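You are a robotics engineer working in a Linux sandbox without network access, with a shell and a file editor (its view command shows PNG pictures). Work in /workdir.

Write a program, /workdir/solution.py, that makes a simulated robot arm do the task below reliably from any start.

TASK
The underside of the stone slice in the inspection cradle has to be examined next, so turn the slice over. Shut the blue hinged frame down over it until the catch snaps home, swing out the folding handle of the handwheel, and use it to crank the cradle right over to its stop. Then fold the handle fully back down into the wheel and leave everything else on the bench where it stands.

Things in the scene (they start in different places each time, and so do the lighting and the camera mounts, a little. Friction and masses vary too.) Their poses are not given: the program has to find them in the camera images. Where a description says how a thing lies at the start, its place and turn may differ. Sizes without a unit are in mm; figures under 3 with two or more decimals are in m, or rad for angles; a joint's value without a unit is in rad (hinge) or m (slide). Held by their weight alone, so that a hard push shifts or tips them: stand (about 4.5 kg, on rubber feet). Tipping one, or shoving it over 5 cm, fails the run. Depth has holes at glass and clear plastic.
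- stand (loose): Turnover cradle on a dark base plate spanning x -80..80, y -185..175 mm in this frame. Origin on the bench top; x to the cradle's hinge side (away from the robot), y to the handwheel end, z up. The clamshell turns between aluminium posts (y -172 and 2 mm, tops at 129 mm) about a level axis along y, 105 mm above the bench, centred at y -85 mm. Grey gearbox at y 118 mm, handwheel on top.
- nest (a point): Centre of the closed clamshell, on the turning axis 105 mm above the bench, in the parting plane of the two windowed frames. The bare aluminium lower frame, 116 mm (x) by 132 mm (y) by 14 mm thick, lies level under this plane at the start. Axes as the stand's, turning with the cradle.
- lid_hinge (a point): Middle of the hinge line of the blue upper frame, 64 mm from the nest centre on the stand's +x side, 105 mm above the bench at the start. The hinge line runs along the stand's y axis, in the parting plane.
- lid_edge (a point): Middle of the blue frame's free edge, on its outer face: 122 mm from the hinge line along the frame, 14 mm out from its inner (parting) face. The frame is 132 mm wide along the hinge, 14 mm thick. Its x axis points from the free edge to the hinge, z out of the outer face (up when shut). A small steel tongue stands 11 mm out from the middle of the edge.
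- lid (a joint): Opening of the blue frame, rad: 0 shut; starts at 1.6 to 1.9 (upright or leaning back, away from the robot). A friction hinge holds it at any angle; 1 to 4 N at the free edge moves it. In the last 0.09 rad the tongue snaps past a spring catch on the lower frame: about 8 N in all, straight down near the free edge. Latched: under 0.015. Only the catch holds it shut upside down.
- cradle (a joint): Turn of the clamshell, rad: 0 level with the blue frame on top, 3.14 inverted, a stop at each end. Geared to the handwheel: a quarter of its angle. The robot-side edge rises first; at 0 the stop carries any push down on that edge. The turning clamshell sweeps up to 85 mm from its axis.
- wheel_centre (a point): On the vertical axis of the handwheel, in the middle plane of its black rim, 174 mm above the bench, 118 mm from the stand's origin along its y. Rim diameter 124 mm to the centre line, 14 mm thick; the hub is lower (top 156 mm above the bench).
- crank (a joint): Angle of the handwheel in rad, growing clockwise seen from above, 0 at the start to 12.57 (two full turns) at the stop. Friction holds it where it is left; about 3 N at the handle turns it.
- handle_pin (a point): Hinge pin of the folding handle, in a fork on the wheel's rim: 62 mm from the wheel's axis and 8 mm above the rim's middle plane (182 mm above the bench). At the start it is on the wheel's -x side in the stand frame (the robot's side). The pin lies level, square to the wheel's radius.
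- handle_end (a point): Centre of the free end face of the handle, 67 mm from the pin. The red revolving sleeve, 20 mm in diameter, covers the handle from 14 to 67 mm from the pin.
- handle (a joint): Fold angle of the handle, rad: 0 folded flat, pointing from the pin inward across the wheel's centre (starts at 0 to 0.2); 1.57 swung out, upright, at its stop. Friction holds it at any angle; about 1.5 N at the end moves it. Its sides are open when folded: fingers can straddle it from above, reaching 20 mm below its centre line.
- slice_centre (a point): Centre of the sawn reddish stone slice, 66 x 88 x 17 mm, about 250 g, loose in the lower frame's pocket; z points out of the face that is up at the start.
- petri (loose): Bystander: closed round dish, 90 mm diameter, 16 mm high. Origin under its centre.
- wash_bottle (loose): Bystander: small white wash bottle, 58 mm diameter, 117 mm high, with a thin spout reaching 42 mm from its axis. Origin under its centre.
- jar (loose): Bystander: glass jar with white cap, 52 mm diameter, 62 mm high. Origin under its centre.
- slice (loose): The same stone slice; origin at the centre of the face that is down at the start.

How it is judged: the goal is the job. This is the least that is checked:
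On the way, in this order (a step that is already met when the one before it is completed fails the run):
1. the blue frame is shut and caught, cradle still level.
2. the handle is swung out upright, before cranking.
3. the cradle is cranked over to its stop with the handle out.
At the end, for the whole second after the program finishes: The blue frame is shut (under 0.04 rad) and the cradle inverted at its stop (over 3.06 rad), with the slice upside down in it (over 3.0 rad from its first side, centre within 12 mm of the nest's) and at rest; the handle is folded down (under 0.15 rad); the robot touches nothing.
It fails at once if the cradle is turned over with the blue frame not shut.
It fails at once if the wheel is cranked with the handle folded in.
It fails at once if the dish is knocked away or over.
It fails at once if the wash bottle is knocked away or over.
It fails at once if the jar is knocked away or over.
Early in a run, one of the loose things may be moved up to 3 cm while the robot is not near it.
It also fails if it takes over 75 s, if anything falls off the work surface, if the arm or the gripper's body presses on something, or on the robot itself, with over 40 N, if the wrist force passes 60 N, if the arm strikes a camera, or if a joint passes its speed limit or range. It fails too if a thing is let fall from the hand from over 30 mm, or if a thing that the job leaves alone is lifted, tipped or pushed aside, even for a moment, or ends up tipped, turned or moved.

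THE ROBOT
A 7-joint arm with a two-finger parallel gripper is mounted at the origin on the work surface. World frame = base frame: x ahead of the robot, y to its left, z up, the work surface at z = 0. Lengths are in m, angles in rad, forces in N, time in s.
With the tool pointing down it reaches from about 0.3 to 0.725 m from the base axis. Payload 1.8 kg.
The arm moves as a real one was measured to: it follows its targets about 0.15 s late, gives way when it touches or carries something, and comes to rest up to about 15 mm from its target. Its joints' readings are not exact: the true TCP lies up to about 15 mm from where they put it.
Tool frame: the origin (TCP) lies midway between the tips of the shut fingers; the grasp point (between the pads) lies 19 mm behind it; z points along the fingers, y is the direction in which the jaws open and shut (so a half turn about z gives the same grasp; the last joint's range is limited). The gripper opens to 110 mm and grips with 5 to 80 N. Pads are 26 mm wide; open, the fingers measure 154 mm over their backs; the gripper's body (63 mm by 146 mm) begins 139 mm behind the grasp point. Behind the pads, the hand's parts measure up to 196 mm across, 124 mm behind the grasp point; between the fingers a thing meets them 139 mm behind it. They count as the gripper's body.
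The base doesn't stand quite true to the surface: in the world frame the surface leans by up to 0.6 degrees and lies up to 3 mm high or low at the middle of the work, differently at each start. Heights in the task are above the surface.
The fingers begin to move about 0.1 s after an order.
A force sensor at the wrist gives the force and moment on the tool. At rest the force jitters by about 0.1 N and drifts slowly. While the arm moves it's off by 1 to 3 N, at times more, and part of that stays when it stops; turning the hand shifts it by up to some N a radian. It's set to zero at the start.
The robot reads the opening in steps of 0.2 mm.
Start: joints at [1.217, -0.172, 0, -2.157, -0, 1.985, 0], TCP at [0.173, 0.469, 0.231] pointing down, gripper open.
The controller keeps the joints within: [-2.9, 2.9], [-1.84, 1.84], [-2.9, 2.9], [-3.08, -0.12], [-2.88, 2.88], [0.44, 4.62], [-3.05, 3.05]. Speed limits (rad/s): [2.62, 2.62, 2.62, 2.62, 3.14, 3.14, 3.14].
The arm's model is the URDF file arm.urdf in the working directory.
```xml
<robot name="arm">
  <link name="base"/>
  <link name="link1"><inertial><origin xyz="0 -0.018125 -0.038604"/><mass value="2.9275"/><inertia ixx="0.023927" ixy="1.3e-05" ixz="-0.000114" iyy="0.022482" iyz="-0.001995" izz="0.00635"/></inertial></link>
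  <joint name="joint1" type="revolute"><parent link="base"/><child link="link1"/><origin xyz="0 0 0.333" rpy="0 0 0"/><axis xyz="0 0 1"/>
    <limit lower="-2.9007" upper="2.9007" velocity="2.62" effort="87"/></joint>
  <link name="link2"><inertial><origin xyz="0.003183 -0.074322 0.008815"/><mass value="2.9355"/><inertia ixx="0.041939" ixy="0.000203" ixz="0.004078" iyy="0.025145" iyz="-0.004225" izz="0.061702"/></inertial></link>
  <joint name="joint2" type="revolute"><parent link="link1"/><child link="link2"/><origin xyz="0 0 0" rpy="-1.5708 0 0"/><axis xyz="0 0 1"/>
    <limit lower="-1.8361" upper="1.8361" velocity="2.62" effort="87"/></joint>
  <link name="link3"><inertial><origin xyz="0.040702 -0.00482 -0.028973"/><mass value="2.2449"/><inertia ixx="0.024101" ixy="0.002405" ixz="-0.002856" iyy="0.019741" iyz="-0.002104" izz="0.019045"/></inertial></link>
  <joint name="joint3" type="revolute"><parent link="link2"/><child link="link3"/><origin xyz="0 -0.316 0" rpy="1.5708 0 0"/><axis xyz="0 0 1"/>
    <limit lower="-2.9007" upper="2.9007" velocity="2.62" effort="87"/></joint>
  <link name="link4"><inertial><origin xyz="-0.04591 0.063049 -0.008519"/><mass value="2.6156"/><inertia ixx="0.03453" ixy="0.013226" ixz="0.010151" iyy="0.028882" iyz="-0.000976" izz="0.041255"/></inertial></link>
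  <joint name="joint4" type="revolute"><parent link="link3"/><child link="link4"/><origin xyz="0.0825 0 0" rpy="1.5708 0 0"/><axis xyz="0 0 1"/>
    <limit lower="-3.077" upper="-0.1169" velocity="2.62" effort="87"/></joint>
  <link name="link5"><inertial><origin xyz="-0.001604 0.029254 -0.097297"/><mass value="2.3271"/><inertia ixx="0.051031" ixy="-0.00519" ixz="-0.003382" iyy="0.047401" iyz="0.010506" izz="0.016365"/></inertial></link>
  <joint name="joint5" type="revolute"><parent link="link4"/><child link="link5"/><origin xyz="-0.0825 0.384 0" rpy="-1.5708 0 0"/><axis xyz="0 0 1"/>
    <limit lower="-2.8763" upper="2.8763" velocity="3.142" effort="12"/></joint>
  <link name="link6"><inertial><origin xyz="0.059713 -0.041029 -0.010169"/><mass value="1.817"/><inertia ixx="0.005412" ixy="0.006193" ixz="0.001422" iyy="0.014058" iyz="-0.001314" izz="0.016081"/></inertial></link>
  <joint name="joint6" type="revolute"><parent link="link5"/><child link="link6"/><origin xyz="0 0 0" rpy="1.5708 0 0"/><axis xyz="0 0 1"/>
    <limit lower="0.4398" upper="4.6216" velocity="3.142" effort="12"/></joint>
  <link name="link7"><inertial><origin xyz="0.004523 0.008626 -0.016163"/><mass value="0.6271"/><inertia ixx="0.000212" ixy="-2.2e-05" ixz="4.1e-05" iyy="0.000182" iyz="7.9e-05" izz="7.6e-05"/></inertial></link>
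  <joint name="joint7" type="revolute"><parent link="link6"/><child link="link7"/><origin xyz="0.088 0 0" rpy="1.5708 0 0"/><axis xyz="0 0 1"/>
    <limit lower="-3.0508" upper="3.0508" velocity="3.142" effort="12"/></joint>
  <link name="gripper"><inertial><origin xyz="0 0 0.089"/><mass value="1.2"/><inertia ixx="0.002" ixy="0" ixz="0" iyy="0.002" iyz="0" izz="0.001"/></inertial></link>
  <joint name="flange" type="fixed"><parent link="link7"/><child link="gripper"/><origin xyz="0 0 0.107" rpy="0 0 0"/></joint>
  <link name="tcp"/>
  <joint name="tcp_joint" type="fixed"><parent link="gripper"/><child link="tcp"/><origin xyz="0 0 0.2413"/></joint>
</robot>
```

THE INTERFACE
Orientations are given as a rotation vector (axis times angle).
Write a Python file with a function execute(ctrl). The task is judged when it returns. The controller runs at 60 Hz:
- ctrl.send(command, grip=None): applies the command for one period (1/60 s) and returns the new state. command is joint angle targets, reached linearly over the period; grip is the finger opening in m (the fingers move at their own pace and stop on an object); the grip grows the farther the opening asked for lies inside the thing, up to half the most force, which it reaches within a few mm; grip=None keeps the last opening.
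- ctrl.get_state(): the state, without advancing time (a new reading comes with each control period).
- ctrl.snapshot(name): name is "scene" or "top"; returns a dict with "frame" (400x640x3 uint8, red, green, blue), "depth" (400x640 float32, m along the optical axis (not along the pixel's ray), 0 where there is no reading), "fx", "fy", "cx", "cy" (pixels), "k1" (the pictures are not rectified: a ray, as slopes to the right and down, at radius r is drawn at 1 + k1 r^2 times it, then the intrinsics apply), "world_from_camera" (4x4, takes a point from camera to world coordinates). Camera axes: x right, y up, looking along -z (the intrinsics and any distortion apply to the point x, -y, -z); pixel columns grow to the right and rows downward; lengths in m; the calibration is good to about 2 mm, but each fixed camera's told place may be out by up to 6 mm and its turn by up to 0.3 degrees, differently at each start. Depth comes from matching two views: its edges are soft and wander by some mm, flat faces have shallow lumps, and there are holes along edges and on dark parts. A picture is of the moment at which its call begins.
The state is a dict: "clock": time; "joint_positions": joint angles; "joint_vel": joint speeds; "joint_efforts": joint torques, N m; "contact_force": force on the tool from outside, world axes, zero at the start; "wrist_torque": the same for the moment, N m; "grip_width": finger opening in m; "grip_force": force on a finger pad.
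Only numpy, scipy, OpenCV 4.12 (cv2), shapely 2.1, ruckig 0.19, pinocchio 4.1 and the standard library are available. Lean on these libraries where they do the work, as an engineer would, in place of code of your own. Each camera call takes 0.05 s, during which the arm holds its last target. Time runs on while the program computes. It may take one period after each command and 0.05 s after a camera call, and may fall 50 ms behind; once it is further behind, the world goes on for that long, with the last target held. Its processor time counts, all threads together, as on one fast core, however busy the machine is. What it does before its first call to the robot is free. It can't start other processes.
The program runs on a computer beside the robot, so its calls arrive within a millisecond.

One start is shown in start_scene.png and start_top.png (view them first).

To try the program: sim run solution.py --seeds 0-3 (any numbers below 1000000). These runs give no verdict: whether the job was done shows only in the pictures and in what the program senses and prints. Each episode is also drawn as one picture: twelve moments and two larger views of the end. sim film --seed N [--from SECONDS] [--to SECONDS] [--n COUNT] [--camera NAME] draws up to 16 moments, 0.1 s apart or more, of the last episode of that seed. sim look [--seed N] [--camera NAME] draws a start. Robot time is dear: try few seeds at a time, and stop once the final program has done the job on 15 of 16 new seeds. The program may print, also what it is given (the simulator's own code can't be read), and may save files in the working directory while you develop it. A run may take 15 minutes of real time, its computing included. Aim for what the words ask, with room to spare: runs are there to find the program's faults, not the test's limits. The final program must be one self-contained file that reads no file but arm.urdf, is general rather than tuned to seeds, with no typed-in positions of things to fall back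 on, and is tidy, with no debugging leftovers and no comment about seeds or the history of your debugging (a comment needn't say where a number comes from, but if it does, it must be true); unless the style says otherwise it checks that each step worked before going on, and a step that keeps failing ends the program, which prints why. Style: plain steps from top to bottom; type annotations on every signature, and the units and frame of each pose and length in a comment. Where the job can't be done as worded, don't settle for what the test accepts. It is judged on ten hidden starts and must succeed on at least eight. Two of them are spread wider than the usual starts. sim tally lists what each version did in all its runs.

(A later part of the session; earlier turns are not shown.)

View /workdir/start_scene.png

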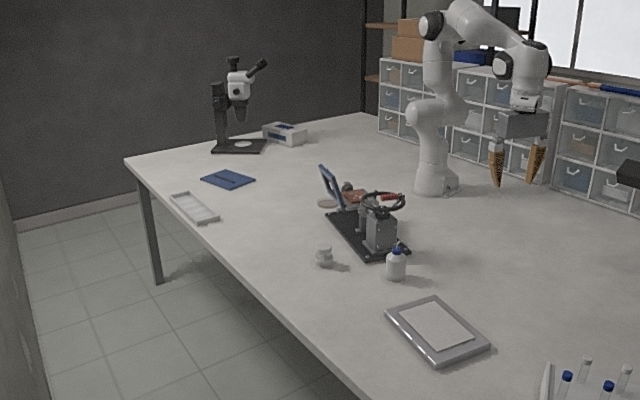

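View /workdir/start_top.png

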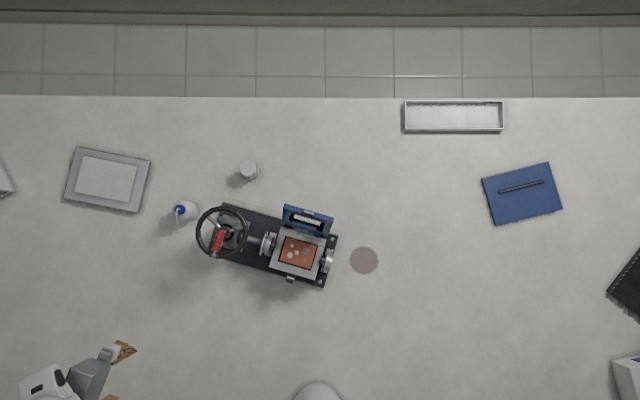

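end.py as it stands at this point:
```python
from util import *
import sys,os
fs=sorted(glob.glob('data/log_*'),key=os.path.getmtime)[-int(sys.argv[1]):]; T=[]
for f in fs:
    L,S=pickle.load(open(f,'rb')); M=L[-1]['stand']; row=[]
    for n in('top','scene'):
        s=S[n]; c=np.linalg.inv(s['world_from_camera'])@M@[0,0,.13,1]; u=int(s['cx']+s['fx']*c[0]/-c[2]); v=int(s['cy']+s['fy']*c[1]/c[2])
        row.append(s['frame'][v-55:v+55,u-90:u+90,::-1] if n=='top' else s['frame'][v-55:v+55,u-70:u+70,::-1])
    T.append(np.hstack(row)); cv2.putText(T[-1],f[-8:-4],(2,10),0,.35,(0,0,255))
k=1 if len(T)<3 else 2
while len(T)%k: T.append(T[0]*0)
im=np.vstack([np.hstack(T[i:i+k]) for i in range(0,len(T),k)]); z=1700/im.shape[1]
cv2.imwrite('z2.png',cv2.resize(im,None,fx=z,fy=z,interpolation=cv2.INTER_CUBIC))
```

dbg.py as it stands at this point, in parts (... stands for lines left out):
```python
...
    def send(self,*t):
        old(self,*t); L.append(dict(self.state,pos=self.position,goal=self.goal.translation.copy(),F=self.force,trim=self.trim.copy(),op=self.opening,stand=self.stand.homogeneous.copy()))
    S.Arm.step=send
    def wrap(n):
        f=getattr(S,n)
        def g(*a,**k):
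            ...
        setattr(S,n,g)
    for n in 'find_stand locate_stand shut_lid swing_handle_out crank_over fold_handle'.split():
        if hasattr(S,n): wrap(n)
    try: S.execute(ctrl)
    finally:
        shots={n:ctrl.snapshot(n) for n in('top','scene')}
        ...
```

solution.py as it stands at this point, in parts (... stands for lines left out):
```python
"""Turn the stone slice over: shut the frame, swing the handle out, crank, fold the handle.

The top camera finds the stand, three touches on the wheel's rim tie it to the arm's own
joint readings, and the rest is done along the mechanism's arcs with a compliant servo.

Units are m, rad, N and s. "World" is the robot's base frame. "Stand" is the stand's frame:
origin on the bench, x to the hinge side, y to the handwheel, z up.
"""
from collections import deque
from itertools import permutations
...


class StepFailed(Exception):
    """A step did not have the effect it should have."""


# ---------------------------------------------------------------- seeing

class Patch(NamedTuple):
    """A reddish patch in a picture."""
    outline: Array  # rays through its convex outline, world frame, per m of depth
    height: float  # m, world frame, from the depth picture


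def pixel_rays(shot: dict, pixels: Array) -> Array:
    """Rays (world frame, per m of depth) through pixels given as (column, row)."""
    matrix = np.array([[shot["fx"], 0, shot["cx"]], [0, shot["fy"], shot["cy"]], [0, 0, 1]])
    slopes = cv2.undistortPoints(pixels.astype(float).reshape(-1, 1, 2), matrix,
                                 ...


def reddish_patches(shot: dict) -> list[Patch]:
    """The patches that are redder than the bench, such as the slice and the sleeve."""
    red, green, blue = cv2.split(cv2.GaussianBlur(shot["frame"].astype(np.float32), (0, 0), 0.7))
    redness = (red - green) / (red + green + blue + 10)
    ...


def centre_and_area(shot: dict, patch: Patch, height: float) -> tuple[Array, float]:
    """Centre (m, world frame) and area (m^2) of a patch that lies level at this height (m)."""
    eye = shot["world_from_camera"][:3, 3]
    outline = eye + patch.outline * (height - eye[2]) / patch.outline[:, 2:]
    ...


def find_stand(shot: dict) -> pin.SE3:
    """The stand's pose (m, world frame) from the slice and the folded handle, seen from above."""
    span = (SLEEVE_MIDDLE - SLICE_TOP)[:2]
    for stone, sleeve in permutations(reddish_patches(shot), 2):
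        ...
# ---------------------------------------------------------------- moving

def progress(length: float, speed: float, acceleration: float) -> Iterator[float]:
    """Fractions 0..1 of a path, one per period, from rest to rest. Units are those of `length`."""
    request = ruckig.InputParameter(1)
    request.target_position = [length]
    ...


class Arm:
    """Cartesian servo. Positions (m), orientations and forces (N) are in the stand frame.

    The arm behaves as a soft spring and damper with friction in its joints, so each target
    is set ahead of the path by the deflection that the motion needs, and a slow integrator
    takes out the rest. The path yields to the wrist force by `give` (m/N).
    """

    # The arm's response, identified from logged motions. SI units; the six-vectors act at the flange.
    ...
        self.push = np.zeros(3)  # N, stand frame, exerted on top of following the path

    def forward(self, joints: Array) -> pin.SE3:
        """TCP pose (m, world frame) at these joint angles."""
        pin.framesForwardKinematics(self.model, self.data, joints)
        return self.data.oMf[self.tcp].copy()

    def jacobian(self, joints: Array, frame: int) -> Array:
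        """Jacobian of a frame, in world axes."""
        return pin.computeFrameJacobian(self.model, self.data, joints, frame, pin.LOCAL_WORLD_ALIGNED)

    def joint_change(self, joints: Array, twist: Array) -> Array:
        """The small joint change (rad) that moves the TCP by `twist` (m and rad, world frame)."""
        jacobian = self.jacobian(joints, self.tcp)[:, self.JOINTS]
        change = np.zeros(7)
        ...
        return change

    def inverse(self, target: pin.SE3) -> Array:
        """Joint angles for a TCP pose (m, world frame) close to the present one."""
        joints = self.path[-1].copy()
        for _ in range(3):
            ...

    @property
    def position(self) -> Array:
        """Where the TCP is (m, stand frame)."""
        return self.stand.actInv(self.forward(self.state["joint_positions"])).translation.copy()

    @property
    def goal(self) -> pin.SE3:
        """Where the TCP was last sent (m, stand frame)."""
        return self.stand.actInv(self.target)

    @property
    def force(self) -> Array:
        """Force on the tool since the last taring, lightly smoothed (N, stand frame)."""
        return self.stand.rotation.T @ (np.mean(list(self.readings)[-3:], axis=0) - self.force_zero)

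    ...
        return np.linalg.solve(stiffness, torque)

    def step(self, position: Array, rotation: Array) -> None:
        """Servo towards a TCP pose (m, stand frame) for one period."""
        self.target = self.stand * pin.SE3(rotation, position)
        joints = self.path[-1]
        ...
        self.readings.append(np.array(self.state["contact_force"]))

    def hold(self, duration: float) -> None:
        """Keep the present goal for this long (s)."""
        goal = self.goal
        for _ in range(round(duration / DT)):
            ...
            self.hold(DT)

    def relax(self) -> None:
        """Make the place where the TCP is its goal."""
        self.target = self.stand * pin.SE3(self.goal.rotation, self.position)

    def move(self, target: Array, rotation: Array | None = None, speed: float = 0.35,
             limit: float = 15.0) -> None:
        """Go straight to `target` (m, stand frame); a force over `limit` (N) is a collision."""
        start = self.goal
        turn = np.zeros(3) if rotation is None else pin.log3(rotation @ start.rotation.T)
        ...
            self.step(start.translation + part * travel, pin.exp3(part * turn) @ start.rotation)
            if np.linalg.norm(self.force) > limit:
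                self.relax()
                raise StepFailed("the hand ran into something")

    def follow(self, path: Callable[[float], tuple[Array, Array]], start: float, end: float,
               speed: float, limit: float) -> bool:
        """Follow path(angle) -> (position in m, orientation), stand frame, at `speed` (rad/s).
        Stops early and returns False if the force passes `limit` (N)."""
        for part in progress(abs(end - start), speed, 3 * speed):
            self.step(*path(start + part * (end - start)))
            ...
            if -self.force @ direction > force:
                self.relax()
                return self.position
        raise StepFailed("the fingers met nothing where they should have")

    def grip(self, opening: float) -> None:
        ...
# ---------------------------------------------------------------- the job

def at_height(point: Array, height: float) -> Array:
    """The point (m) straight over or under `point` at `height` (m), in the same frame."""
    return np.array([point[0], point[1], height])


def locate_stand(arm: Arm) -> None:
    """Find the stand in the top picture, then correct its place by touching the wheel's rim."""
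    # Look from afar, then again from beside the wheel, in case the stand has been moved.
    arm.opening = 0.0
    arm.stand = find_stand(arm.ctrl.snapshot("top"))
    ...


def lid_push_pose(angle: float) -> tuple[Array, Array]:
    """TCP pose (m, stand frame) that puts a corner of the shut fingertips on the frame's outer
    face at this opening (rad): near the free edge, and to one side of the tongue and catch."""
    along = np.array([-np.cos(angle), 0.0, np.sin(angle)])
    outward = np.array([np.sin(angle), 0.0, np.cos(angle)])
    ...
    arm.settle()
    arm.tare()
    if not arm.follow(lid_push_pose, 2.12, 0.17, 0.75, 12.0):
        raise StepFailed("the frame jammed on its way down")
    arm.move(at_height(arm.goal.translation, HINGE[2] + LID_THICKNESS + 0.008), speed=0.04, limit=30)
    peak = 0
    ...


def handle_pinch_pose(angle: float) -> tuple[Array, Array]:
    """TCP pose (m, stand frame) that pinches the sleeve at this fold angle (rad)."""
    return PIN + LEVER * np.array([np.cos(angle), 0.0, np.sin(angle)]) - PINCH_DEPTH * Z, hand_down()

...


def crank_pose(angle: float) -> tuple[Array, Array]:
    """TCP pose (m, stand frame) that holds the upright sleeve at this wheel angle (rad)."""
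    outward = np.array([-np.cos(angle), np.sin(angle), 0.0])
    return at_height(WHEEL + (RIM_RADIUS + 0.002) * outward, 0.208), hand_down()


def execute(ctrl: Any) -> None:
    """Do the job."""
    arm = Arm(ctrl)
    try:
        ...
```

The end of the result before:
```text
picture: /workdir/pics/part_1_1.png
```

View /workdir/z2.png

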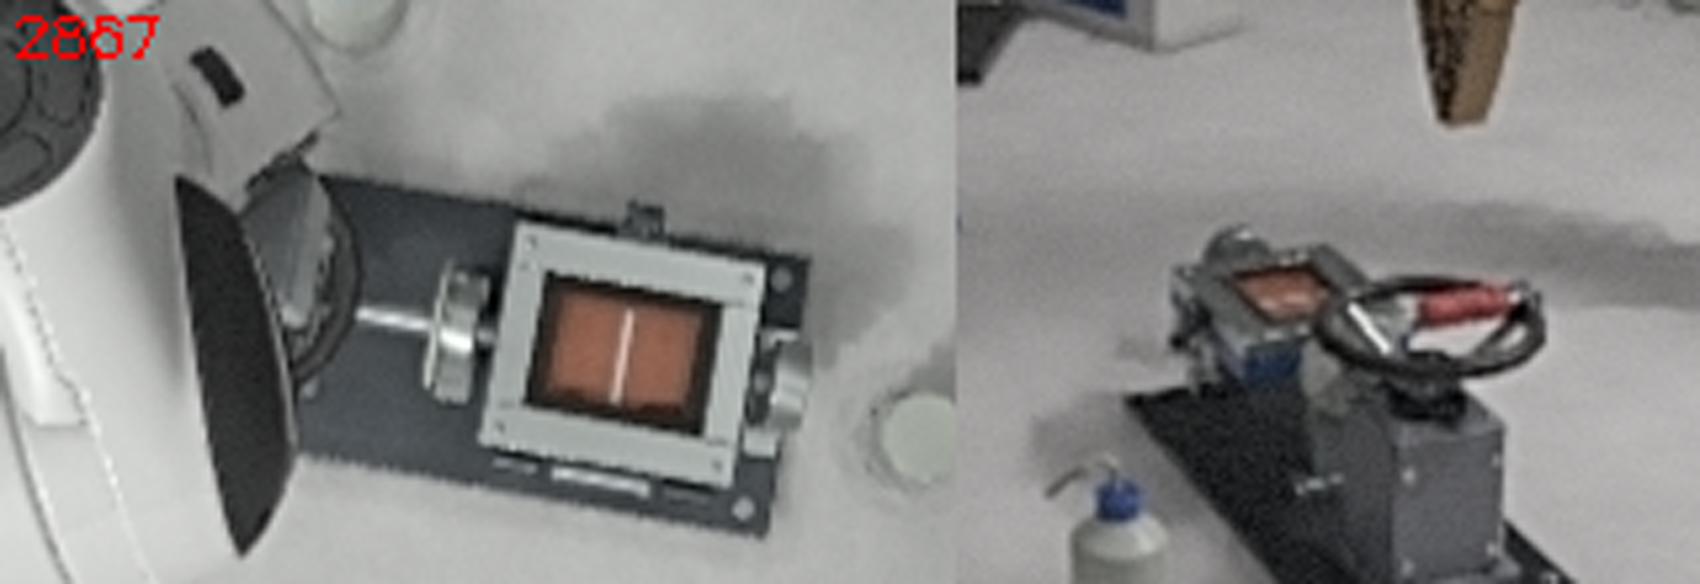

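```bash
cd /workdir; cat > exp3.py <<'E'
import sys; sys.path.insert(0,'.')
import solution as S, numpy as np, cv2
def execute(ctrl):
    q=ctrl.get_state()['joint_positions']; prev=None
    while ctrl.get_state()['clock']<10:
        s=ctrl.snapshot('top'); t=ctrl.get_state()['clock']; f=cv2.GaussianBlur(s['frame'].astype(np.float32),(0,0),1.5); f/=f.mean()
        T=S.find_stand(s); st='%s %.3f'%((T.translation*1e3).round(0),np.arctan2(T.rotation[1,0],T.rotation[0,0]))
        if prev is None: print(st)
        else:
            d=np.abs(f-prev).max(2)>.09
            if d.sum()>15: print('t %.1f'%t,d.sum(),np.argwhere(d).mean(0).round(),st)
        prev=f
        for _ in range(20): ctrl.send(q)
E
sim run exp3.py --seeds 6-13 | grep -v -e peaks -e printed -e drawn
```

```text
seed 6: ran (11.65 s)
    [ 552. -134.    0.] -0.076
    t 0.4 51 [365. 117.] [ 552. -134.    0.] -0.075
seed 7: ran (11.65 s)
    [555.  29.   0.] 0.024
    t 0.4 33 [353. 128.] [555.  29.   0.] 0.025
seed 8: ran (11.65 s)
    [455.  57.   0.] -0.059
seed 9: ran (11.65 s)
    [ 506. -108.    0.] -0.449
    t 0.4 49 [377. 105.] [ 506. -108.    0.] -0.449
seed 10: ran (11.65 s)
    [ 526. -108.    0.] -0.377
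    t 0.4 33 [356.  92.] [ 526. -108.    0.] -0.377
seed 11: ran (11.65 s)
    [447.  38.   0.] -0.007
    t 0.4 25 [367. 119.] [447.  38.   0.] -0.007
seed 12: ran (11.65 s)
    [503.   1.   0.] -0.205
seed 13: ran (11.65 s)
    [579. 108.   0.] -0.153
    t 0.4 57 [366. 119.] [579. 107.   0.] -0.154
8 run
```

```bash
cd /workdir; cat > solution.py <<'E'
"""Turn the stone slice over: shut the frame, swing the handle out, crank, fold the handle.

The top camera finds the stand, three touches on the wheel's rim tie it to the arm's own
joint readings, and the rest is done along the mechanism's arcs with a compliant servo.

Units are m, rad, N and s. "World" is the robot's base frame. "Stand" is the stand's frame:
origin on the bench, x to the hinge side, y to the handwheel, z up.
"""
from collections import deque
from dataclasses import dataclass
from itertools import permutations
from typing import Any, Callable, Iterator, NamedTuple

import cv2
import numpy as np
import pinocchio as pin
import ruckig

Array = np.ndarray
DT = 1 / 60  # s, control period
TRIES = 3  # for each step
X, Y, Z = np.eye(3)

# The mechanism: points in m, stand frame; lengths in m.
SLICE_TOP = np.array([0.0, -0.085, 0.112])
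HINGE = np.array([0.064, -0.085, 0.105])
LID_THICKNESS = 0.014
OPEN_LID_MIDDLE = HINGE + np.array([0.015, 0.0, 0.060])
WHEEL = np.array([0.0, 0.118, 0.174])
RIM_RADIUS = 0.062  # to its centre line
RIM_HALF_THICKNESS = 0.007
PIN = np.array([-0.062, 0.118, 0.182])  # at both ends of the wheel's travel
SLEEVE_MIDDLE = PIN + np.array([0.0405, 0.0, 0.004])  # with the handle nearly flat
SLEEVE_RADIUS = 0.010
NEARLY_FLAT, UPRIGHT = 0.1, np.pi / 2  # rad, fold angles of the handle
CRANK_TRAVEL = 4 * np.pi  # rad

# The hand: lengths in m; heights are of the TCP, stand frame.
FINGER_HALF_WIDTH = 0.013
STRADDLE = 0.044  # opening that clears the sleeve
LIGHT_GRIP = 0.018  # opening that holds the sleeve with about 6 N, so that it can pivot
FIRM_GRIP = 0.014  # opening that holds the sleeve upright
LEVER = 0.050  # from the pin to where the sleeve is pinched
PINCH_DEPTH = 0.011  # of the fingertips below the pinched point
CRANK_HEIGHT = 0.208  # fingertips well down the upright sleeve, clear of the fork
OVER_WHEEL = 0.225  # clears the wheel and the folded handle
OVER_ALL = 0.265  # clears the open frame and the upright handle
FLEX = 0.000085  # m/N by which the fingertips seem to sink into what they press on


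class StepFailed(Exception):
    """A step did not have the effect it should have."""


def at_height(point: Array, height: float) -> Array:
    """The point (m) straight over or under `point` at `height` (m), in the same frame."""
    return np.array([point[0], point[1], height])


# ---------------------------------------------------------------- seeing

class Patch(NamedTuple):
    """A reddish patch in a picture."""
    outline: Array  # rays through its convex outline, world frame, per m of depth
    height: float  # m, world frame, from the depth picture


def pixel_rays(shot: dict, pixels: Array) -> Array:
    """Rays (world frame, per m of depth) through pixels given as (column, row)."""
    matrix = np.array([[shot["fx"], 0, shot["cx"]], [0, shot["fy"], shot["cy"]], [0, 0, 1]])
    slopes = cv2.undistortPoints(pixels.astype(float).reshape(-1, 1, 2), matrix,
                                 np.array([shot["k1"], 0, 0, 0])).reshape(-1, 2)
    rays = np.c_[slopes[:, 0], -slopes[:, 1], -np.ones(len(slopes))]
    return rays @ shot["world_from_camera"][:3, :3].T


def colour_excess(shot: dict, more: int, less: int) -> Array:
    """Per pixel, how far one colour channel exceeds another, whatever the light's level and tint."""
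    channels = cv2.split(cv2.GaussianBlur(shot["frame"].astype(np.float32), (0, 0), 0.7))
    excess = (channels[more] - channels[less]) / (sum(channels) + 10)
    return excess - np.median(excess[::4, ::4])


def reddish_patches(shot: dict) -> list[Patch]:
    """The patches that are redder than the bench, such as the slice and the sleeve."""
    redness = colour_excess(shot, 0, 1)
    count, labels, stats, _ = cv2.connectedComponentsWithStats((redness > 0.06).astype(np.uint8))
    patches = []
    for label in range(1, count):
        if not 60 < stats[label, cv2.CC_STAT_AREA] < 2000:
            continue
        rows, columns = np.nonzero(labels == label)
        pixels, level = np.c_[columns, rows], redness[rows, columns]
        depth = shot["depth"][rows, columns]  # m
        if np.count_nonzero(depth) < 10:
            continue
        heights = shot["world_from_camera"][2, 3] + pixel_rays(shot, pixels)[:, 2] * depth  # m, world
        hull = cv2.convexHull(pixels[level > 0.5 * np.percentile(level, 80)].astype(np.int32))
        patches.append(Patch(pixel_rays(shot, hull), float(np.median(heights[depth > 0]))))
    return patches


def centre_and_area(shot: dict, patch: Patch, height: float) -> tuple[Array, float]:
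    """Centre (m, world frame) and area (m^2) of a patch that lies level at this height (m)."""
    eye = shot["world_from_camera"][:3, 3]  # m, world frame
    outline = eye + patch.outline * (height - eye[2]) / patch.outline[:, 2:]  # m, world frame
    moments = cv2.moments((outline[:, :2] * 1000).astype(np.float32))
    area = max(moments["m00"], 1.0)  # mm^2
    return np.array([moments["m10"] / area / 1000, moments["m01"] / area / 1000, height]), area / 1e6


def find_stand(shot: dict) -> pin.SE3:
    """The stand's pose (m, world frame) from the slice and the folded handle, seen from above."""
    span = (SLEEVE_MIDDLE - SLICE_TOP)[:2]  # m, stand frame
    for stone, sleeve in permutations(reddish_patches(shot), 2):
        if abs(stone.height - SLICE_TOP[2]) > 0.035 or abs(sleeve.height - SLEEVE_MIDDLE[2]) > 0.04:
            continue
        stone_at, stone_area = centre_and_area(shot, stone, SLICE_TOP[2])
        sleeve_at, sleeve_area = centre_and_area(shot, sleeve, SLEEVE_MIDDLE[2])
        seen = (sleeve_at - stone_at)[:2]  # m, world frame
        if (abs(np.linalg.norm(seen) - np.linalg.norm(span)) < 0.012
                and 0.002 < stone_area < 0.008 and 0.0006 < sleeve_area < 0.002):
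            turn = pin.exp3(Z * (np.arctan2(seen[1], seen[0]) - np.arctan2(span[1], span[0])))
            return pin.SE3(turn, sleeve_at - turn @ SLEEVE_MIDDLE)
    raise StepFailed("the slice in its cradle and the folded handle are not both in sight")


def blue_centre(shot: dict, near: Array) -> Array:
    """Centre (pixels) of the blue that is seen within 0.11 m of a point (m, world frame)."""
    blueness = colour_excess(shot, 2, 0)
    rows, columns = np.nonzero(blueness > 0.06)
    if len(rows) == 0:
        raise StepFailed("the blue frame is not in sight")
    pixels = np.c_[columns, rows]
    rays = pixel_rays(shot, pixels)
    miss = np.cross(rays, near - shot["world_from_camera"][:3, 3])
    close = np.linalg.norm(miss, axis=1) < 0.11 * np.linalg.norm(rays, axis=1)
    if not close.any():
        raise StepFailed("the blue frame is not in sight")
    return pixels[close].mean(axis=0)


# ---------------------------------------------------------------- moving

def progress(length: float, speed: float, acceleration: float) -> Iterator[float]:
    """Fractions 0..1 of a path, one per period, from rest to rest. Units are those of `length`."""
    request = ruckig.InputParameter(1)
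    request.target_position = [length]
    request.max_velocity = [speed]
    request.max_acceleration = [acceleration]
    request.max_jerk = [8 * acceleration]
    profile = ruckig.Trajectory(1)
    ruckig.Ruckig(1).calculate(request, profile)
    for time in np.arange(DT, profile.duration, DT):
        yield profile.at_time(time)[0][0] / length
    yield 1.0


def hand_down(yaw: float = 0.0, lean: float = 0.0) -> Array:
    """Tool orientation in the stand frame: fingers down, jaws along y, the tips leaning
    to +x by `lean` (rad), and the whole turned by `yaw` (rad) about z."""
    return pin.exp3(Z * yaw) @ pin.exp3(-Y * lean) @ np.diag([1.0, -1.0, -1.0])


class Arm:
    """Cartesian servo. Positions (m), orientations and forces (N) are in the stand frame.

    The arm behaves as a soft spring and damper with friction in its joints, so each target
    is set ahead of the path by the deflection that the motion needs, and a slow integrator
    takes out the rest. The hand yields to the wrist force by `give` (m/N).
    """

    # The arm's response in SI units: a spring and damper in each joint, and one at the flange.
    JOINT_STIFFNESS = np.diag([40.0, 30, 50, 25, 35, 25, 10])
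    JOINT_DAMPING = np.diag([4.0, 6, 5, 5, 3, 2, 1])
    FLANGE_STIFFNESS = np.diag([750.0] * 3 + [15.0] * 3)
    FLANGE_DAMPING = np.diag([37.0] * 3 + [2.0] * 3)
    FRICTION = np.array([0.9, 1.0, 0.8, 1.0, 0.7, 0.8, 0.45])
    DELAY = 5  # periods

    SMOOTHING = 20.0  # 1/s, of the critically damped filter on the joint path
    INTEGRAL_GAIN = 1.4  # 1/s
    TRIM_LIMIT = 0.08  # rad
    JOINTS = [0, 1, 3, 4, 5, 6]  # the third joint keeps its start angle

    def __init__(self, ctrl: Any) -> None:
        self.model = pin.buildModelFromUrdf("arm.urdf")
        self.data = self.model.createData()
        self.tcp = self.model.getFrameId("tcp")
        self.flange = self.model.getFrameId("gripper")
        self.ctrl = ctrl
        self.state = ctrl.get_state()
        joints = np.array(self.state["joint_positions"])  # rad
        self.stand = pin.SE3.Identity()  # m, world frame as the joint readings have it
        self.target = self.forward(joints)  # m, world frame
        self.path = deque([joints] * self.DELAY, maxlen=self.DELAY)  # rad, newest last
        self.velocity = np.zeros(7)  # rad/s, of the path
        self.sliding = np.zeros(7)  # -1..1, the way each joint last moved
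        self.trim = np.zeros(7)  # rad
        self.readings = deque([np.zeros(3)], maxlen=10)  # N, world frame
        self.force_zero = np.zeros(3)  # N, world frame
        self.opening = self.state["grip_width"]  # m
        self.give = 0.0  # m/N
        self.push = np.zeros(3)  # N, stand frame, exerted on top of following the path

    def forward(self, joints: Array) -> pin.SE3:
        """TCP pose (m, world frame) at these joint angles."""
        pin.framesForwardKinematics(self.model, self.data, joints)
        return self.data.oMf[self.tcp].copy()

    def jacobian(self, joints: Array, frame: int) -> Array:
        """Jacobian of a frame, in world axes."""
        return pin.computeFrameJacobian(self.model, self.data, joints, frame, pin.LOCAL_WORLD_ALIGNED)

    def joint_change(self, joints: Array, twist: Array) -> Array:
        """The small joint change (rad) that moves the TCP by `twist` (m and rad, world frame)."""
        jacobian = self.jacobian(joints, self.tcp)[:, self.JOINTS]
        change = np.zeros(7)
        change[self.JOINTS] = np.linalg.solve(jacobian.T @ jacobian + 3e-4 * np.eye(6), jacobian.T @ twist)
        return change

    def inverse(self, target: pin.SE3) -> Array:
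        """Joint angles for a TCP pose (m, world frame) close to the present one."""
        joints = self.path[-1].copy()
        for _ in range(3):
            pose = self.forward(joints)
            joints += self.joint_change(joints, np.r_[target.translation - pose.translation,
                                                      pin.log3(target.rotation @ pose.rotation.T)])
        return self.within_range(joints, 0.15)

    def within_range(self, joints: Array, margin: float) -> Array:
        """The joint angles, kept `margin` (rad) inside their ranges."""
        return np.clip(joints, self.model.lowerPositionLimit + margin, self.model.upperPositionLimit - margin)

    @property
    def position(self) -> Array:
        """Where the TCP is (m, stand frame)."""
        return self.stand.actInv(self.forward(self.state["joint_positions"])).translation.copy()

    @property
    def goal(self) -> pin.SE3:
        """Where the TCP was last sent (m, stand frame)."""
        return self.stand.actInv(self.target)

    @property
    def force(self) -> Array:
        """Force on the tool since the last taring, lightly smoothed (N, stand frame)."""
        return self.stand.rotation.T @ (np.mean(list(self.readings)[-3:], axis=0) - self.force_zero)

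    def deflection(self, joints: Array, acceleration: Array) -> Array:
        """How far (rad) the targets must lead the joints to move them along the path and push."""
        jacobian = self.jacobian(joints, self.flange)
        stiffness = self.JOINT_STIFFNESS + jacobian.T @ self.FLANGE_STIFFNESS @ jacobian
        damping = self.JOINT_DAMPING + jacobian.T @ self.FLANGE_DAMPING @ jacobian
        torque = (pin.crba(self.model, self.data, joints) @ acceleration
                  + damping @ self.velocity + self.FRICTION * self.sliding
                  + self.jacobian(joints, self.tcp)[:3].T @ self.stand.rotation @ self.push)
        return np.linalg.solve(stiffness, torque)

    def step(self, position: Array, rotation: Array) -> None:
        """Servo towards a TCP pose (m, stand frame) for one period."""
        self.target = self.stand * pin.SE3(rotation, position)
        joints = self.path[-1]
        yielding = self.joint_change(joints, np.r_[self.give * self.stand.rotation @ self.force, 0, 0, 0])
        error = self.path[0] + yielding - self.state["joint_positions"]
        self.trim = np.clip(self.trim + self.INTEGRAL_GAIN * DT * error, -self.TRIM_LIMIT, self.TRIM_LIMIT)

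        pull = self.SMOOTHING * (self.SMOOTHING * (self.inverse(self.target) - joints) - 2 * self.velocity)
        top_speed = 0.7 * self.model.velocityLimit
        velocity = np.clip(self.velocity + DT * pull, -top_speed, top_speed)
        acceleration, self.velocity = (velocity - self.velocity) / DT, velocity
        self.sliding = np.clip(self.sliding + DT * velocity / 0.002, -1, 1)
        self.path.append(joints + DT * velocity)

        command = self.path[-1] + self.deflection(joints, acceleration) + self.trim
        self.state = self.ctrl.send(self.within_range(command, 0.05), self.opening)
        self.readings.append(np.array(self.state["contact_force"]))

    def hold(self, duration: float) -> None:
        """Keep the present goal for this long (s)."""
        goal = self.goal
        for _ in range(round(duration / DT)):
            self.step(goal.translation, goal.rotation)

    def settle_and_tare(self) -> None:
        """Let the free hand come to rest at its goal, then zero the force."""
        self.hold(0.3)
        for _ in range(24):
            if np.linalg.norm(self.position - self.goal.translation) < 0.002:
                break
            self.hold(DT)
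        self.force_zero = np.mean(self.readings, axis=0)

    def look(self, camera: str) -> dict:
        """Come to rest and take a picture."""
        self.hold(0.15)
        return self.ctrl.snapshot(camera)

    def relax(self) -> None:
        """Make the place where the TCP is its goal."""
        self.target = self.stand * pin.SE3(self.goal.rotation, self.position)

    def move(self, target: Array, rotation: Array | None = None, speed: float = 0.35,
             limit: float = 15.0) -> None:
        """Go straight to `target` (m, stand frame); a force over `limit` (N) is a collision."""
        start = self.goal
        turn = np.zeros(3) if rotation is None else pin.log3(rotation @ start.rotation.T)  # rad
        travel = target - start.translation  # m, stand frame
        length = max(np.linalg.norm(travel), 0.2 * np.linalg.norm(turn), 1e-4)  # m
        for part in progress(length, speed, 1.0):
            self.step(start.translation + part * travel, pin.exp3(part * turn) @ start.rotation)
            if np.linalg.norm(self.force) > limit:
                raise StepFailed("the hand ran into something")

    def rise(self, height: float) -> None:
        """Go straight up, away from any contact, to `height` (m, stand frame)."""
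        self.move(at_height(self.goal.translation, height), limit=np.inf)

    def follow(self, path: Callable[[float], tuple[Array, Array]], start: float, end: float,
               speed: float, limit: float) -> float:
        """Follow path(angle) -> (position in m, orientation), stand frame, at `speed` (rad/s).
        Returns the angle reached, which falls short of `end` if the force passes `limit` (N)."""
        for part in progress(abs(end - start), speed, 3 * speed):
            angle = start + part * (end - start)
            self.step(*path(angle))
            if np.linalg.norm(self.force) > limit:
                return angle
        return end

    def touch(self, direction: Array, reach: float, force: float) -> Array:
        """Creep along `direction` (stand frame) for up to `reach` (m) until `force` (N) resists.
        Returns the TCP's position then (m, stand frame)."""
        start = self.goal
        for distance in np.arange(0.0, reach, 0.025 * DT):
            self.step(start.translation + distance * direction, start.rotation)
            if -self.force @ direction > force:
                self.relax()
                return self.position
        raise StepFailed("the fingers met nothing where they should have")

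    def grip(self, opening: float) -> None:
        """Go soft and shut the jaws gently, to `opening` (m)."""
        self.give = 0.001
        for width in np.linspace(self.opening, opening, 24):
            self.opening = width
            self.hold(DT)
        self.hold(0.3)

    def release(self) -> None:
        """Stop pushing, and let go of the sleeve if it is held."""
        self.relax()
        self.push = np.zeros(3)
        self.hold(0.15)
        if self.give:
            self.opening = STRADDLE
            self.hold(0.25)
            self.give = 0.0


# ---------------------------------------------------------------- the job

@dataclass
class Mechanism:
    """Where the hand last left the mechanism's joints (rad)."""
    handle: float = NEARLY_FLAT
    crank: float = 0.0


def stand_aside(arm: Arm) -> None:
    """Take the shut hand to the left of the wheel, out of the top camera's view of the stand."""
    arm.opening = 0.0
    aside = arm.stand.rotation.T @ np.array([-0.07, 0.18, 0.0])  # m from the wheel, stand frame
    arm.move(at_height(WHEEL + aside, OVER_ALL), hand_down(-np.pi / 4))


def approach(arm: Arm) -> None:
    """Find the stand from afar and go to wait beside it."""
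    arm.stand = find_stand(arm.look("top"))
    stand_aside(arm)


def touch_rim(arm: Arm, direction: Array, expected: Array) -> None:
    """Touch the rim along `direction` and shift the stand's pose so that the TCP is then
    as far along it as `expected` (m, stand frame)."""
    arm.settle_and_tare()
    shift = (arm.touch(direction, 0.056, 2.5) - expected) @ direction  # m
    if abs(shift) > 0.026:
        raise StepFailed("the wheel's rim is not where it was seen")
    arm.stand *= pin.SE3(np.eye(3), shift * direction)


def locate_stand(arm: Arm) -> None:
    """Find the stand in the top picture, then correct its place by touching the wheel's rim."""
    stand_aside(arm)
    lid = arm.stand.act(OPEN_LID_MIDDLE)  # m, world frame
    lid_seen = blue_centre(arm.look("scene"), lid)  # pixels
    arm.stand = find_stand(arm.ctrl.snapshot("top"))

    # Two touches at right angles, with the flat side of the fingers, either side of the fork.
    for yaw in (-np.pi / 4, np.pi / 4):
        inward = pin.exp3(Z * yaw) @ X
        beside_rim = (WHEEL - 0.022 * Z  # m, stand frame
                      - (RIM_RADIUS + RIM_HALF_THICKNESS + FINGER_HALF_WIDTH) * inward)
        start = beside_rim - 0.028 * inward  # m, stand frame
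        arm.move(at_height(start, OVER_WHEEL), hand_down(yaw))
        if np.linalg.norm(blue_centre(arm.look("scene"), lid) - lid_seen) > 2.0:
            raise StepFailed("the stand has been moved")
        arm.move(start, speed=0.15, limit=9.0)
        touch_rim(arm, inward, beside_rim)
        arm.move(beside_rim - 0.012 * inward)
        arm.rise(OVER_WHEEL)

    # One touch from above.
    on_rim = WHEEL - RIM_RADIUS * inward + RIM_HALF_THICKNESS * Z  # m, stand frame
    arm.move(on_rim + 0.028 * Z)
    touch_rim(arm, -Z, on_rim)


def lid_push_pose(angle: float) -> tuple[Array, Array]:
    """TCP pose (m, stand frame) that puts a corner of the shut fingertips on the frame's outer
    face at this opening (rad): near the free edge, and to one side of the tongue and catch."""
    along = np.array([-np.cos(angle), 0.0, np.sin(angle)])
    outward = np.array([np.sin(angle), 0.0, np.cos(angle)])
    lever = np.interp(angle, [0.6, 1.6], [0.117, 0.104])  # m from the hinge
    corner = HINGE + lever * along + LID_THICKNESS * outward + 0.030 * Y  # m, stand frame
    rotation = hand_down(lean=np.interp(angle, [0.7, 2.0], [0.0, 0.3]))  # leaning extends the reach
    return corner + FINGER_HALF_WIDTH * rotation[:, 0], rotation


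def lower_lid(arm: Arm) -> None:
    """Push the blue frame over from behind, until it is just above the catch."""
    behind, above_catch = 2.12, 0.17  # rad
    start, rotation = lid_push_pose(behind)
    arm.rise(OVER_ALL)
    arm.move(at_height(start, OVER_ALL), rotation)
    arm.move(start, speed=0.2, limit=9.0)
    arm.settle_and_tare()
    if arm.follow(lid_push_pose, behind, above_catch, 0.75, 12.0) != above_catch:
        raise StepFailed("the frame jammed on its way down")


def lid_gap(arm: Arm) -> float:
    """Height (m) of the pressed fingertips over the outer face of the frame when it is shut."""
    return arm.position[2] + FLEX * arm.force[2] - HINGE[2] - LID_THICKNESS


def latch_lid(arm: Arm) -> None:
    """Press the frame past the catch with a rising force, and check that it is home."""
    arm.move(*lid_push_pose(0.17))
    arm.move(lid_push_pose(0.07)[0], speed=0.04, limit=30.0)

    # Ease off as soon as the catch gives, or the loaded arm slams the frame down.
    peak = 0.0  # N
    for push in np.arange(0.0, 60.0, 35 * DT):
        arm.push = -push * Z
        arm.hold(DT)
        force = (arm.readings[-1] - arm.force_zero)[2]  # N, unsmoothed
        peak = max(peak, force)
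        if lid_gap(arm) < 0.004 or (peak > 15 and force < peak - 2.5) or force > 51:
            break
    arm.push = -8 * Z
    arm.relax()
    arm.hold(0.3)
    arm.release()

    arm.touch(-Z, 0.03, 10.0)
    gap = lid_gap(arm)  # m
    if abs(gap) > 0.004:
        raise StepFailed(f"the frame is {gap * 1000:.0f} mm from shut after a push of {peak:.0f} N")
    print(f"Frame latched, with {peak:.0f} N.")
    arm.rise(OVER_WHEEL)


def check_sleeve_held(arm: Arm) -> None:
    """Fail unless the jaws are shut on the sleeve."""
    if arm.state["grip_force"] < 2.0 or arm.state["grip_width"] < SLEEVE_RADIUS:
        raise StepFailed("the handle is not between the fingers")


def take_sleeve(arm: Arm, target: Array, opening: float) -> None:
    """Bring the fingers around the sleeve, to `target` (m, stand frame), and shut them to `opening` (m)."""
    arm.opening = STRADDLE
    arm.move(at_height(target, arm.goal.translation[2]), hand_down())
    arm.move(target, speed=0.12, limit=9.0)
    arm.settle_and_tare()
    arm.grip(opening)
    check_sleeve_held(arm)


def handle_pinch_pose(angle: float) -> tuple[Array, Array]:
    """TCP pose (m, stand frame) that pinches the sleeve at this fold angle (rad)."""
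    return PIN + LEVER * np.array([np.cos(angle), 0.0, np.sin(angle)]) - PINCH_DEPTH * Z, hand_down()


def pivot_handle(arm: Arm, mechanism: Mechanism, end: float) -> None:
    """Pinch the sleeve lightly and carry it to fold angle `end` (rad); it pivots between the pads."""
    take_sleeve(arm, handle_pinch_pose(mechanism.handle)[0], LIGHT_GRIP)
    reached = arm.follow(handle_pinch_pose, mechanism.handle, end, 0.7, 12.0)
    check_sleeve_held(arm)
    pinched = arm.position + PINCH_DEPTH * Z - PIN  # m from the pin, stand frame
    mechanism.handle = float(np.clip(np.arctan2(pinched[2], pinched[0]), 0.0, UPRIGHT))
    if reached != end:
        raise StepFailed("the handle jammed")


def swing_handle_out(arm: Arm, mechanism: Mechanism) -> None:
    """Lift the handle and pull it against its stop."""
    pivot_handle(arm, mechanism, UPRIGHT - 0.1)
    stop = arm.touch(-X, 0.035, max(arm.force[0], 2.0) + 3.0) - PIN  # m from the pin, stand frame
    check_sleeve_held(arm)
    if stop[0] > 0.003:
        raise StepFailed("the handle stopped short of upright")
    mechanism.handle = UPRIGHT
    arm.release()
    print("Handle swung out.")


def crank_pose(angle: float) -> tuple[Array, Array]:
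    """TCP pose (m, stand frame) that holds the upright sleeve at this wheel angle (rad)."""
    outward = np.array([-np.cos(angle), np.sin(angle), 0.0])
    radius = RIM_RADIUS + 0.002  # m, a little wide, to keep the handle against its stop
    return at_height(WHEEL + radius * outward, CRANK_HEIGHT), hand_down()


def wheel_angle(arm: Arm, near: float) -> float:
    """The wheel's angle (rad) by the hand that holds its handle, within half a turn of `near`."""
    x, y, _ = arm.position - WHEEL  # m, stand frame
    return near + (np.arctan2(y, -x) - near + np.pi) % (2 * np.pi) - np.pi


def crank_over(arm: Arm, mechanism: Mechanism) -> None:
    """Crank the wheel to its stop. The sleeve revolves, so the hand keeps its orientation."""
    near_stop = CRANK_TRAVEL - 0.1  # rad
    take_sleeve(arm, crank_pose(mechanism.crank)[0], FIRM_GRIP)
    reached = arm.follow(crank_pose, mechanism.crank, near_stop, 1.1, 14.0)
    check_sleeve_held(arm)
    mechanism.crank = wheel_angle(arm, reached)
    if reached != near_stop:
        raise StepFailed("the wheel jammed")
    arm.touch(Y, 0.04, 9.0)
    check_sleeve_held(arm)
    mechanism.crank = wheel_angle(arm, CRANK_TRAVEL)
    if abs(mechanism.crank - CRANK_TRAVEL) > 0.12:
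        raise StepFailed("the wheel did not stop at two turns")
    arm.release()
    print(f"Cranked to the stop, at {mechanism.crank:.2f} rad.")


def fold_handle(arm: Arm, mechanism: Mechanism) -> None:
    """Carry the handle down, then press it flat with the sleeve cradled between the fingertips."""
    pivot_handle(arm, mechanism, NEARLY_FLAT)
    arm.release()
    over_sleeve = PIN + 0.045 * X + 0.033 * Z  # m, stand frame
    arm.rise(over_sleeve[2])
    arm.opening = 0.008
    arm.move(over_sleeve)
    arm.settle_and_tare()
    flat_height = PIN[2] + np.sqrt(SLEEVE_RADIUS ** 2 - (arm.opening / 2) ** 2)  # m, stand frame
    gap = arm.touch(-Z, 0.045, 7.0)[2] + FLEX * arm.force[2] - flat_height  # m
    if not -0.005 < gap < 0.003:
        raise StepFailed(f"the handle is {gap * 1000:.0f} mm from flat")
    arm.rise(OVER_ALL)
    print("Handle folded flat.")


def inspect(arm: Arm) -> None:
    """Stand clear and see that the slice has stayed in the cradle, in line with the folded handle."""
    stand_aside(arm)
    find_stand(arm.look("top"))
    print("The slice is turned over.")


def attempt(step: Callable[..., None], arm: Arm, *arguments: Any) -> None:
    """Run a step; if it fails, let go, back away upwards and try it again."""
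    for _ in range(TRIES):
        try:
            step(arm, *arguments)
            return
        except StepFailed as failure:
            print(f"{step.__name__}: {failure}")
            arm.release()
            arm.rise(OVER_ALL)
    raise StepFailed(f"{step.__name__} failed {TRIES} times")


def execute(ctrl: Any) -> None:
    """Do the job."""
    arm, mechanism = Arm(ctrl), Mechanism()
    try:
        attempt(approach, arm)
        attempt(locate_stand, arm)
        attempt(lower_lid, arm)
        attempt(latch_lid, arm)
        attempt(swing_handle_out, arm, mechanism)
        attempt(crank_over, arm, mechanism)
        attempt(fold_handle, arm, mechanism)
        attempt(inspect, arm)
    except StepFailed as failure:
        print(f"Stopped: {failure}.")
E
python - <<'E'
s=open('dbg.py').read()
a=s.index('    def wrap(n)'); b=s.index('    try: S.execute')
s=s[:a]+'''    import functools
    def wrap(o,n,fmt):
        f=getattr(o,n)
        @functools.wraps(f)
        def g(*a,**k):
            r=f(*a,**k); print('  . %s t=%.1f'%(n,ctrl.get_state()['clock']),fmt(r,*a)); return r
        setattr(o,n,g)
    wrap(S,'find_stand',lambda r,*a:'%s %.3f'%((r.translation*1e3).round(1),np.arctan2(r.rotation[1,0],r.rotation[0,0])))
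    wrap(S,'blue_centre',lambda r,*a:r.round(1))
    wrap(S.Arm,'touch',lambda r,arm,*a:'%s F%s'%((r*1e3).round(1),arm.force.round(1)))
    wrap(S,'locate_stand',lambda r,arm:(arm.stand.translation*1e3).round(1))
'''+s[b:]
open('dbg.py','w').write(s)
E
sim run dbg.py --seeds 6-9; python end.py 4
```

View /workdir/z2.png

```text
seed 6: ran (55.28 s, 0.06 s of it while the program computed)
  peaks (forces smoothed over 0.04 s; joint_speed as a share of its limit): {'wrist_N': 38.05, 'joint_speed': 0.68}
  printed:
      . find_stand t=0.2 [ 552.3 -134.1    0. ] -0.075
      . blue_centre t=2.2 [259.9 165.3]
      . find_stand t=2.3 [ 552.3 -134.     0. ] -0.075
      . blue_centre t=3.3 [260.  165.2]
      . touch t=5.9 [-53.4 171.3 152. ] F[-1.6  2.9  0.9]
      . blue_centre t=8.6 [260.7 166.9]
      . touch t=11.2 [-54.7  63.7 152. ] F[-1.5 -2.4  1. ]
      . touch t=13.9 [-44.   74.8 191. ] F[-0.7 -0.1  3. ]
      . locate_stand t=13.9 [ 560.3 -135.8   10. ]
      . touch t=22.5 [-42.1 -55.3 119.6] F[-2.8  0.9 10.2]
    Frame latched, with 39 N.
      . touch t=29.4 [-73.3 117.1 225.2] F[ 6.6 -0.5  1.9]
    Handle swung out.
      . touch t=44.4 [-63.8 118.8 206.4] F[ 0.6 -9.1 -1.7]
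    Cranked to the stop, at 12.58 rad.
      . touch t=51.9 [-14.6 118.1 190.7] F[ 0.2 -0.8  7. ]
    Handle folded flat.
      . find_stand t=53.8 [ 552.5 -134.1    0. ] -0.069
    The slice is turned over.
    data/log_8504551768.pkl
seed 7: ran (55.5 s, 0.08 s of it while the program computed)
  peaks (forces smoothed over 0.04 s; joint_speed as a share of its limit): {'wrist_N': 36.7, 'joint_speed': 0.66}
  printed:
      . find_stand t=0.2 [554.6  29.4   0. ] 0.023
      . blue_centre t=2.1 [298.2 181.1]
      . find_stand t=2.1 [554.9  29.6   0. ] 0.020
      . blue_centre t=3.2 [298.1 181. ]
      . touch t=5.8 [-52.8 170.7 152. ] F[-1.6  2.2  0.3]
      . blue_centre t=8.5 [298.2 181.2]
      . touch t=11.2 [-53.1  65.4 152.1] F[-1.9 -1.9  0.7]
      . touch t=14.1 [-44.1  74.7 189.8] F[-0.6 -0.1  3. ]
      . locate_stand t=14.1 [565.3  29.7   8.8]
      . touch t=22.8 [-39.9 -56.3 118.5] F[-2.4  0.3 10.4]
    Frame latched, with 38 N.
      . touch t=29.6 [-71.3 117.2 223.3] F[ 5.8 -0.6 -0.1]
    Handle swung out.
      . touch t=44.5 [-63.7 119.1 207. ] F[-0.6 -9.  -0. ]
    Cranked to the stop, at 12.58 rad.
      . touch t=52.1 [-15.6 118.1 191.3] F[-0.1 -1.   7.4]
    Handle folded flat.
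      . find_stand t=54.0 [555.   28.6   0. ] 0.015
    The slice is turned over.
    data/log_8504515146.pkl
seed 8: ran (55.28 s, 0.07 s of it while the program computed)
  peaks (forces smoothed over 0.04 s; joint_speed as a share of its limit): {'wrist_N': 30.94, 'joint_speed': 0.69}
  printed:
      . find_stand t=0.2 [455.2  57.1   0. ] -0.059
      . blue_centre t=2.1 [331.8 180.9]
      . find_stand t=2.2 [455.1  57.1   0. ] -0.057
      . blue_centre t=3.2 [331.9 182.1]
      . touch t=5.7 [-55.6 174.2 152.1] F[-2.2  1.9  0.4]
      . blue_centre t=8.3 [331.7 179. ]
      . touch t=11.0 [-53.   65.2 152. ] F[-2.3 -2.1  1.5]
      . touch t=13.9 [-44.2  74.8 187.7] F[-0.7 -0.1  2.7]
      . locate_stand t=13.9 [462.5  59.7   6.7]
      . touch t=22.4 [-40.8 -54.2 119.2] F[-2.2 -0.4 10.2]
    Frame latched, with 32 N.
      . touch t=29.1 [-72.7 116.8 224.2] F[ 5.9 -0.2  0.6]
    Handle swung out.
      . touch t=44.0 [-63.6 118.6 206.7] F[-1.  -9.   0.8]
    Cranked to the stop, at 12.58 rad.
      . touch t=51.9 [-15.1 118.5 190.2] F[ 0.4 -1.5  7.7]
    Handle folded flat.
      . find_stand t=53.8 [455.4  56.8   0. ] -0.053
    The slice is turned over.
    data/log_8504218578.pkl
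seed 9: ran (27.48 s)
  peaks (forces smoothed over 0.04 s; joint_speed as a share of its limit): {'wrist_N': 2.97, 'joint_speed': 0.72}
  printed:
      . find_stand t=0.2 [ 506.2 -107.6    0. ] -0.448
      . blue_centre t=2.4 [293.8 158.4]
      . find_stand t=2.4 [ 505.9 -109.     0. ] -0.448
      . blue_centre t=3.4 [294.  157.9]
      . touch t=5.9 [-54.4 173.9 152. ] F[-1.9  2.   0.2]
      . blue_centre t=8.5 [294.2 161.2]
    locate_stand: the stand has been moved
      . blue_centre t=10.8 [293.5 157.9]
      . find_stand t=10.8 [ 506.2 -108.5    0. ] -0.448
      . blue_centre t=11.8 [293.4 156.2]
      . touch t=14.3 [-54.3 173.7 152. ] F[-2.3  2.6  0.4]
      . blue_centre t=16.9 [294.  160.7]
    locate_stand: the stand has been moved
      . blue_centre t=19.2 [293.6 157.7]
      . find_stand t=19.3 [ 506.1 -108.7    0. ] -0.448
      . blue_centre t=20.2 [293.5 156.5]
      . touch t=22.8 [-54.4 173.8 152. ] F[-2.   2.   0.6]
      . blue_centre t=25.4 [294.  160.7]
    locate_stand: the stand has been moved
    Stopped: locate_stand failed 3 times.
    data/log_8484628457.pkl
seed 6 drawn, picture: /workdir/pics/film_28_6.png
seed 7 drawn, picture: /workdir/pics/film_28_7.png
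seed 8 drawn, picture: /workdir/pics/film_28_8.png
seed 9 drawn, picture: /workdir/pics/film_28_9.png
4 run
```

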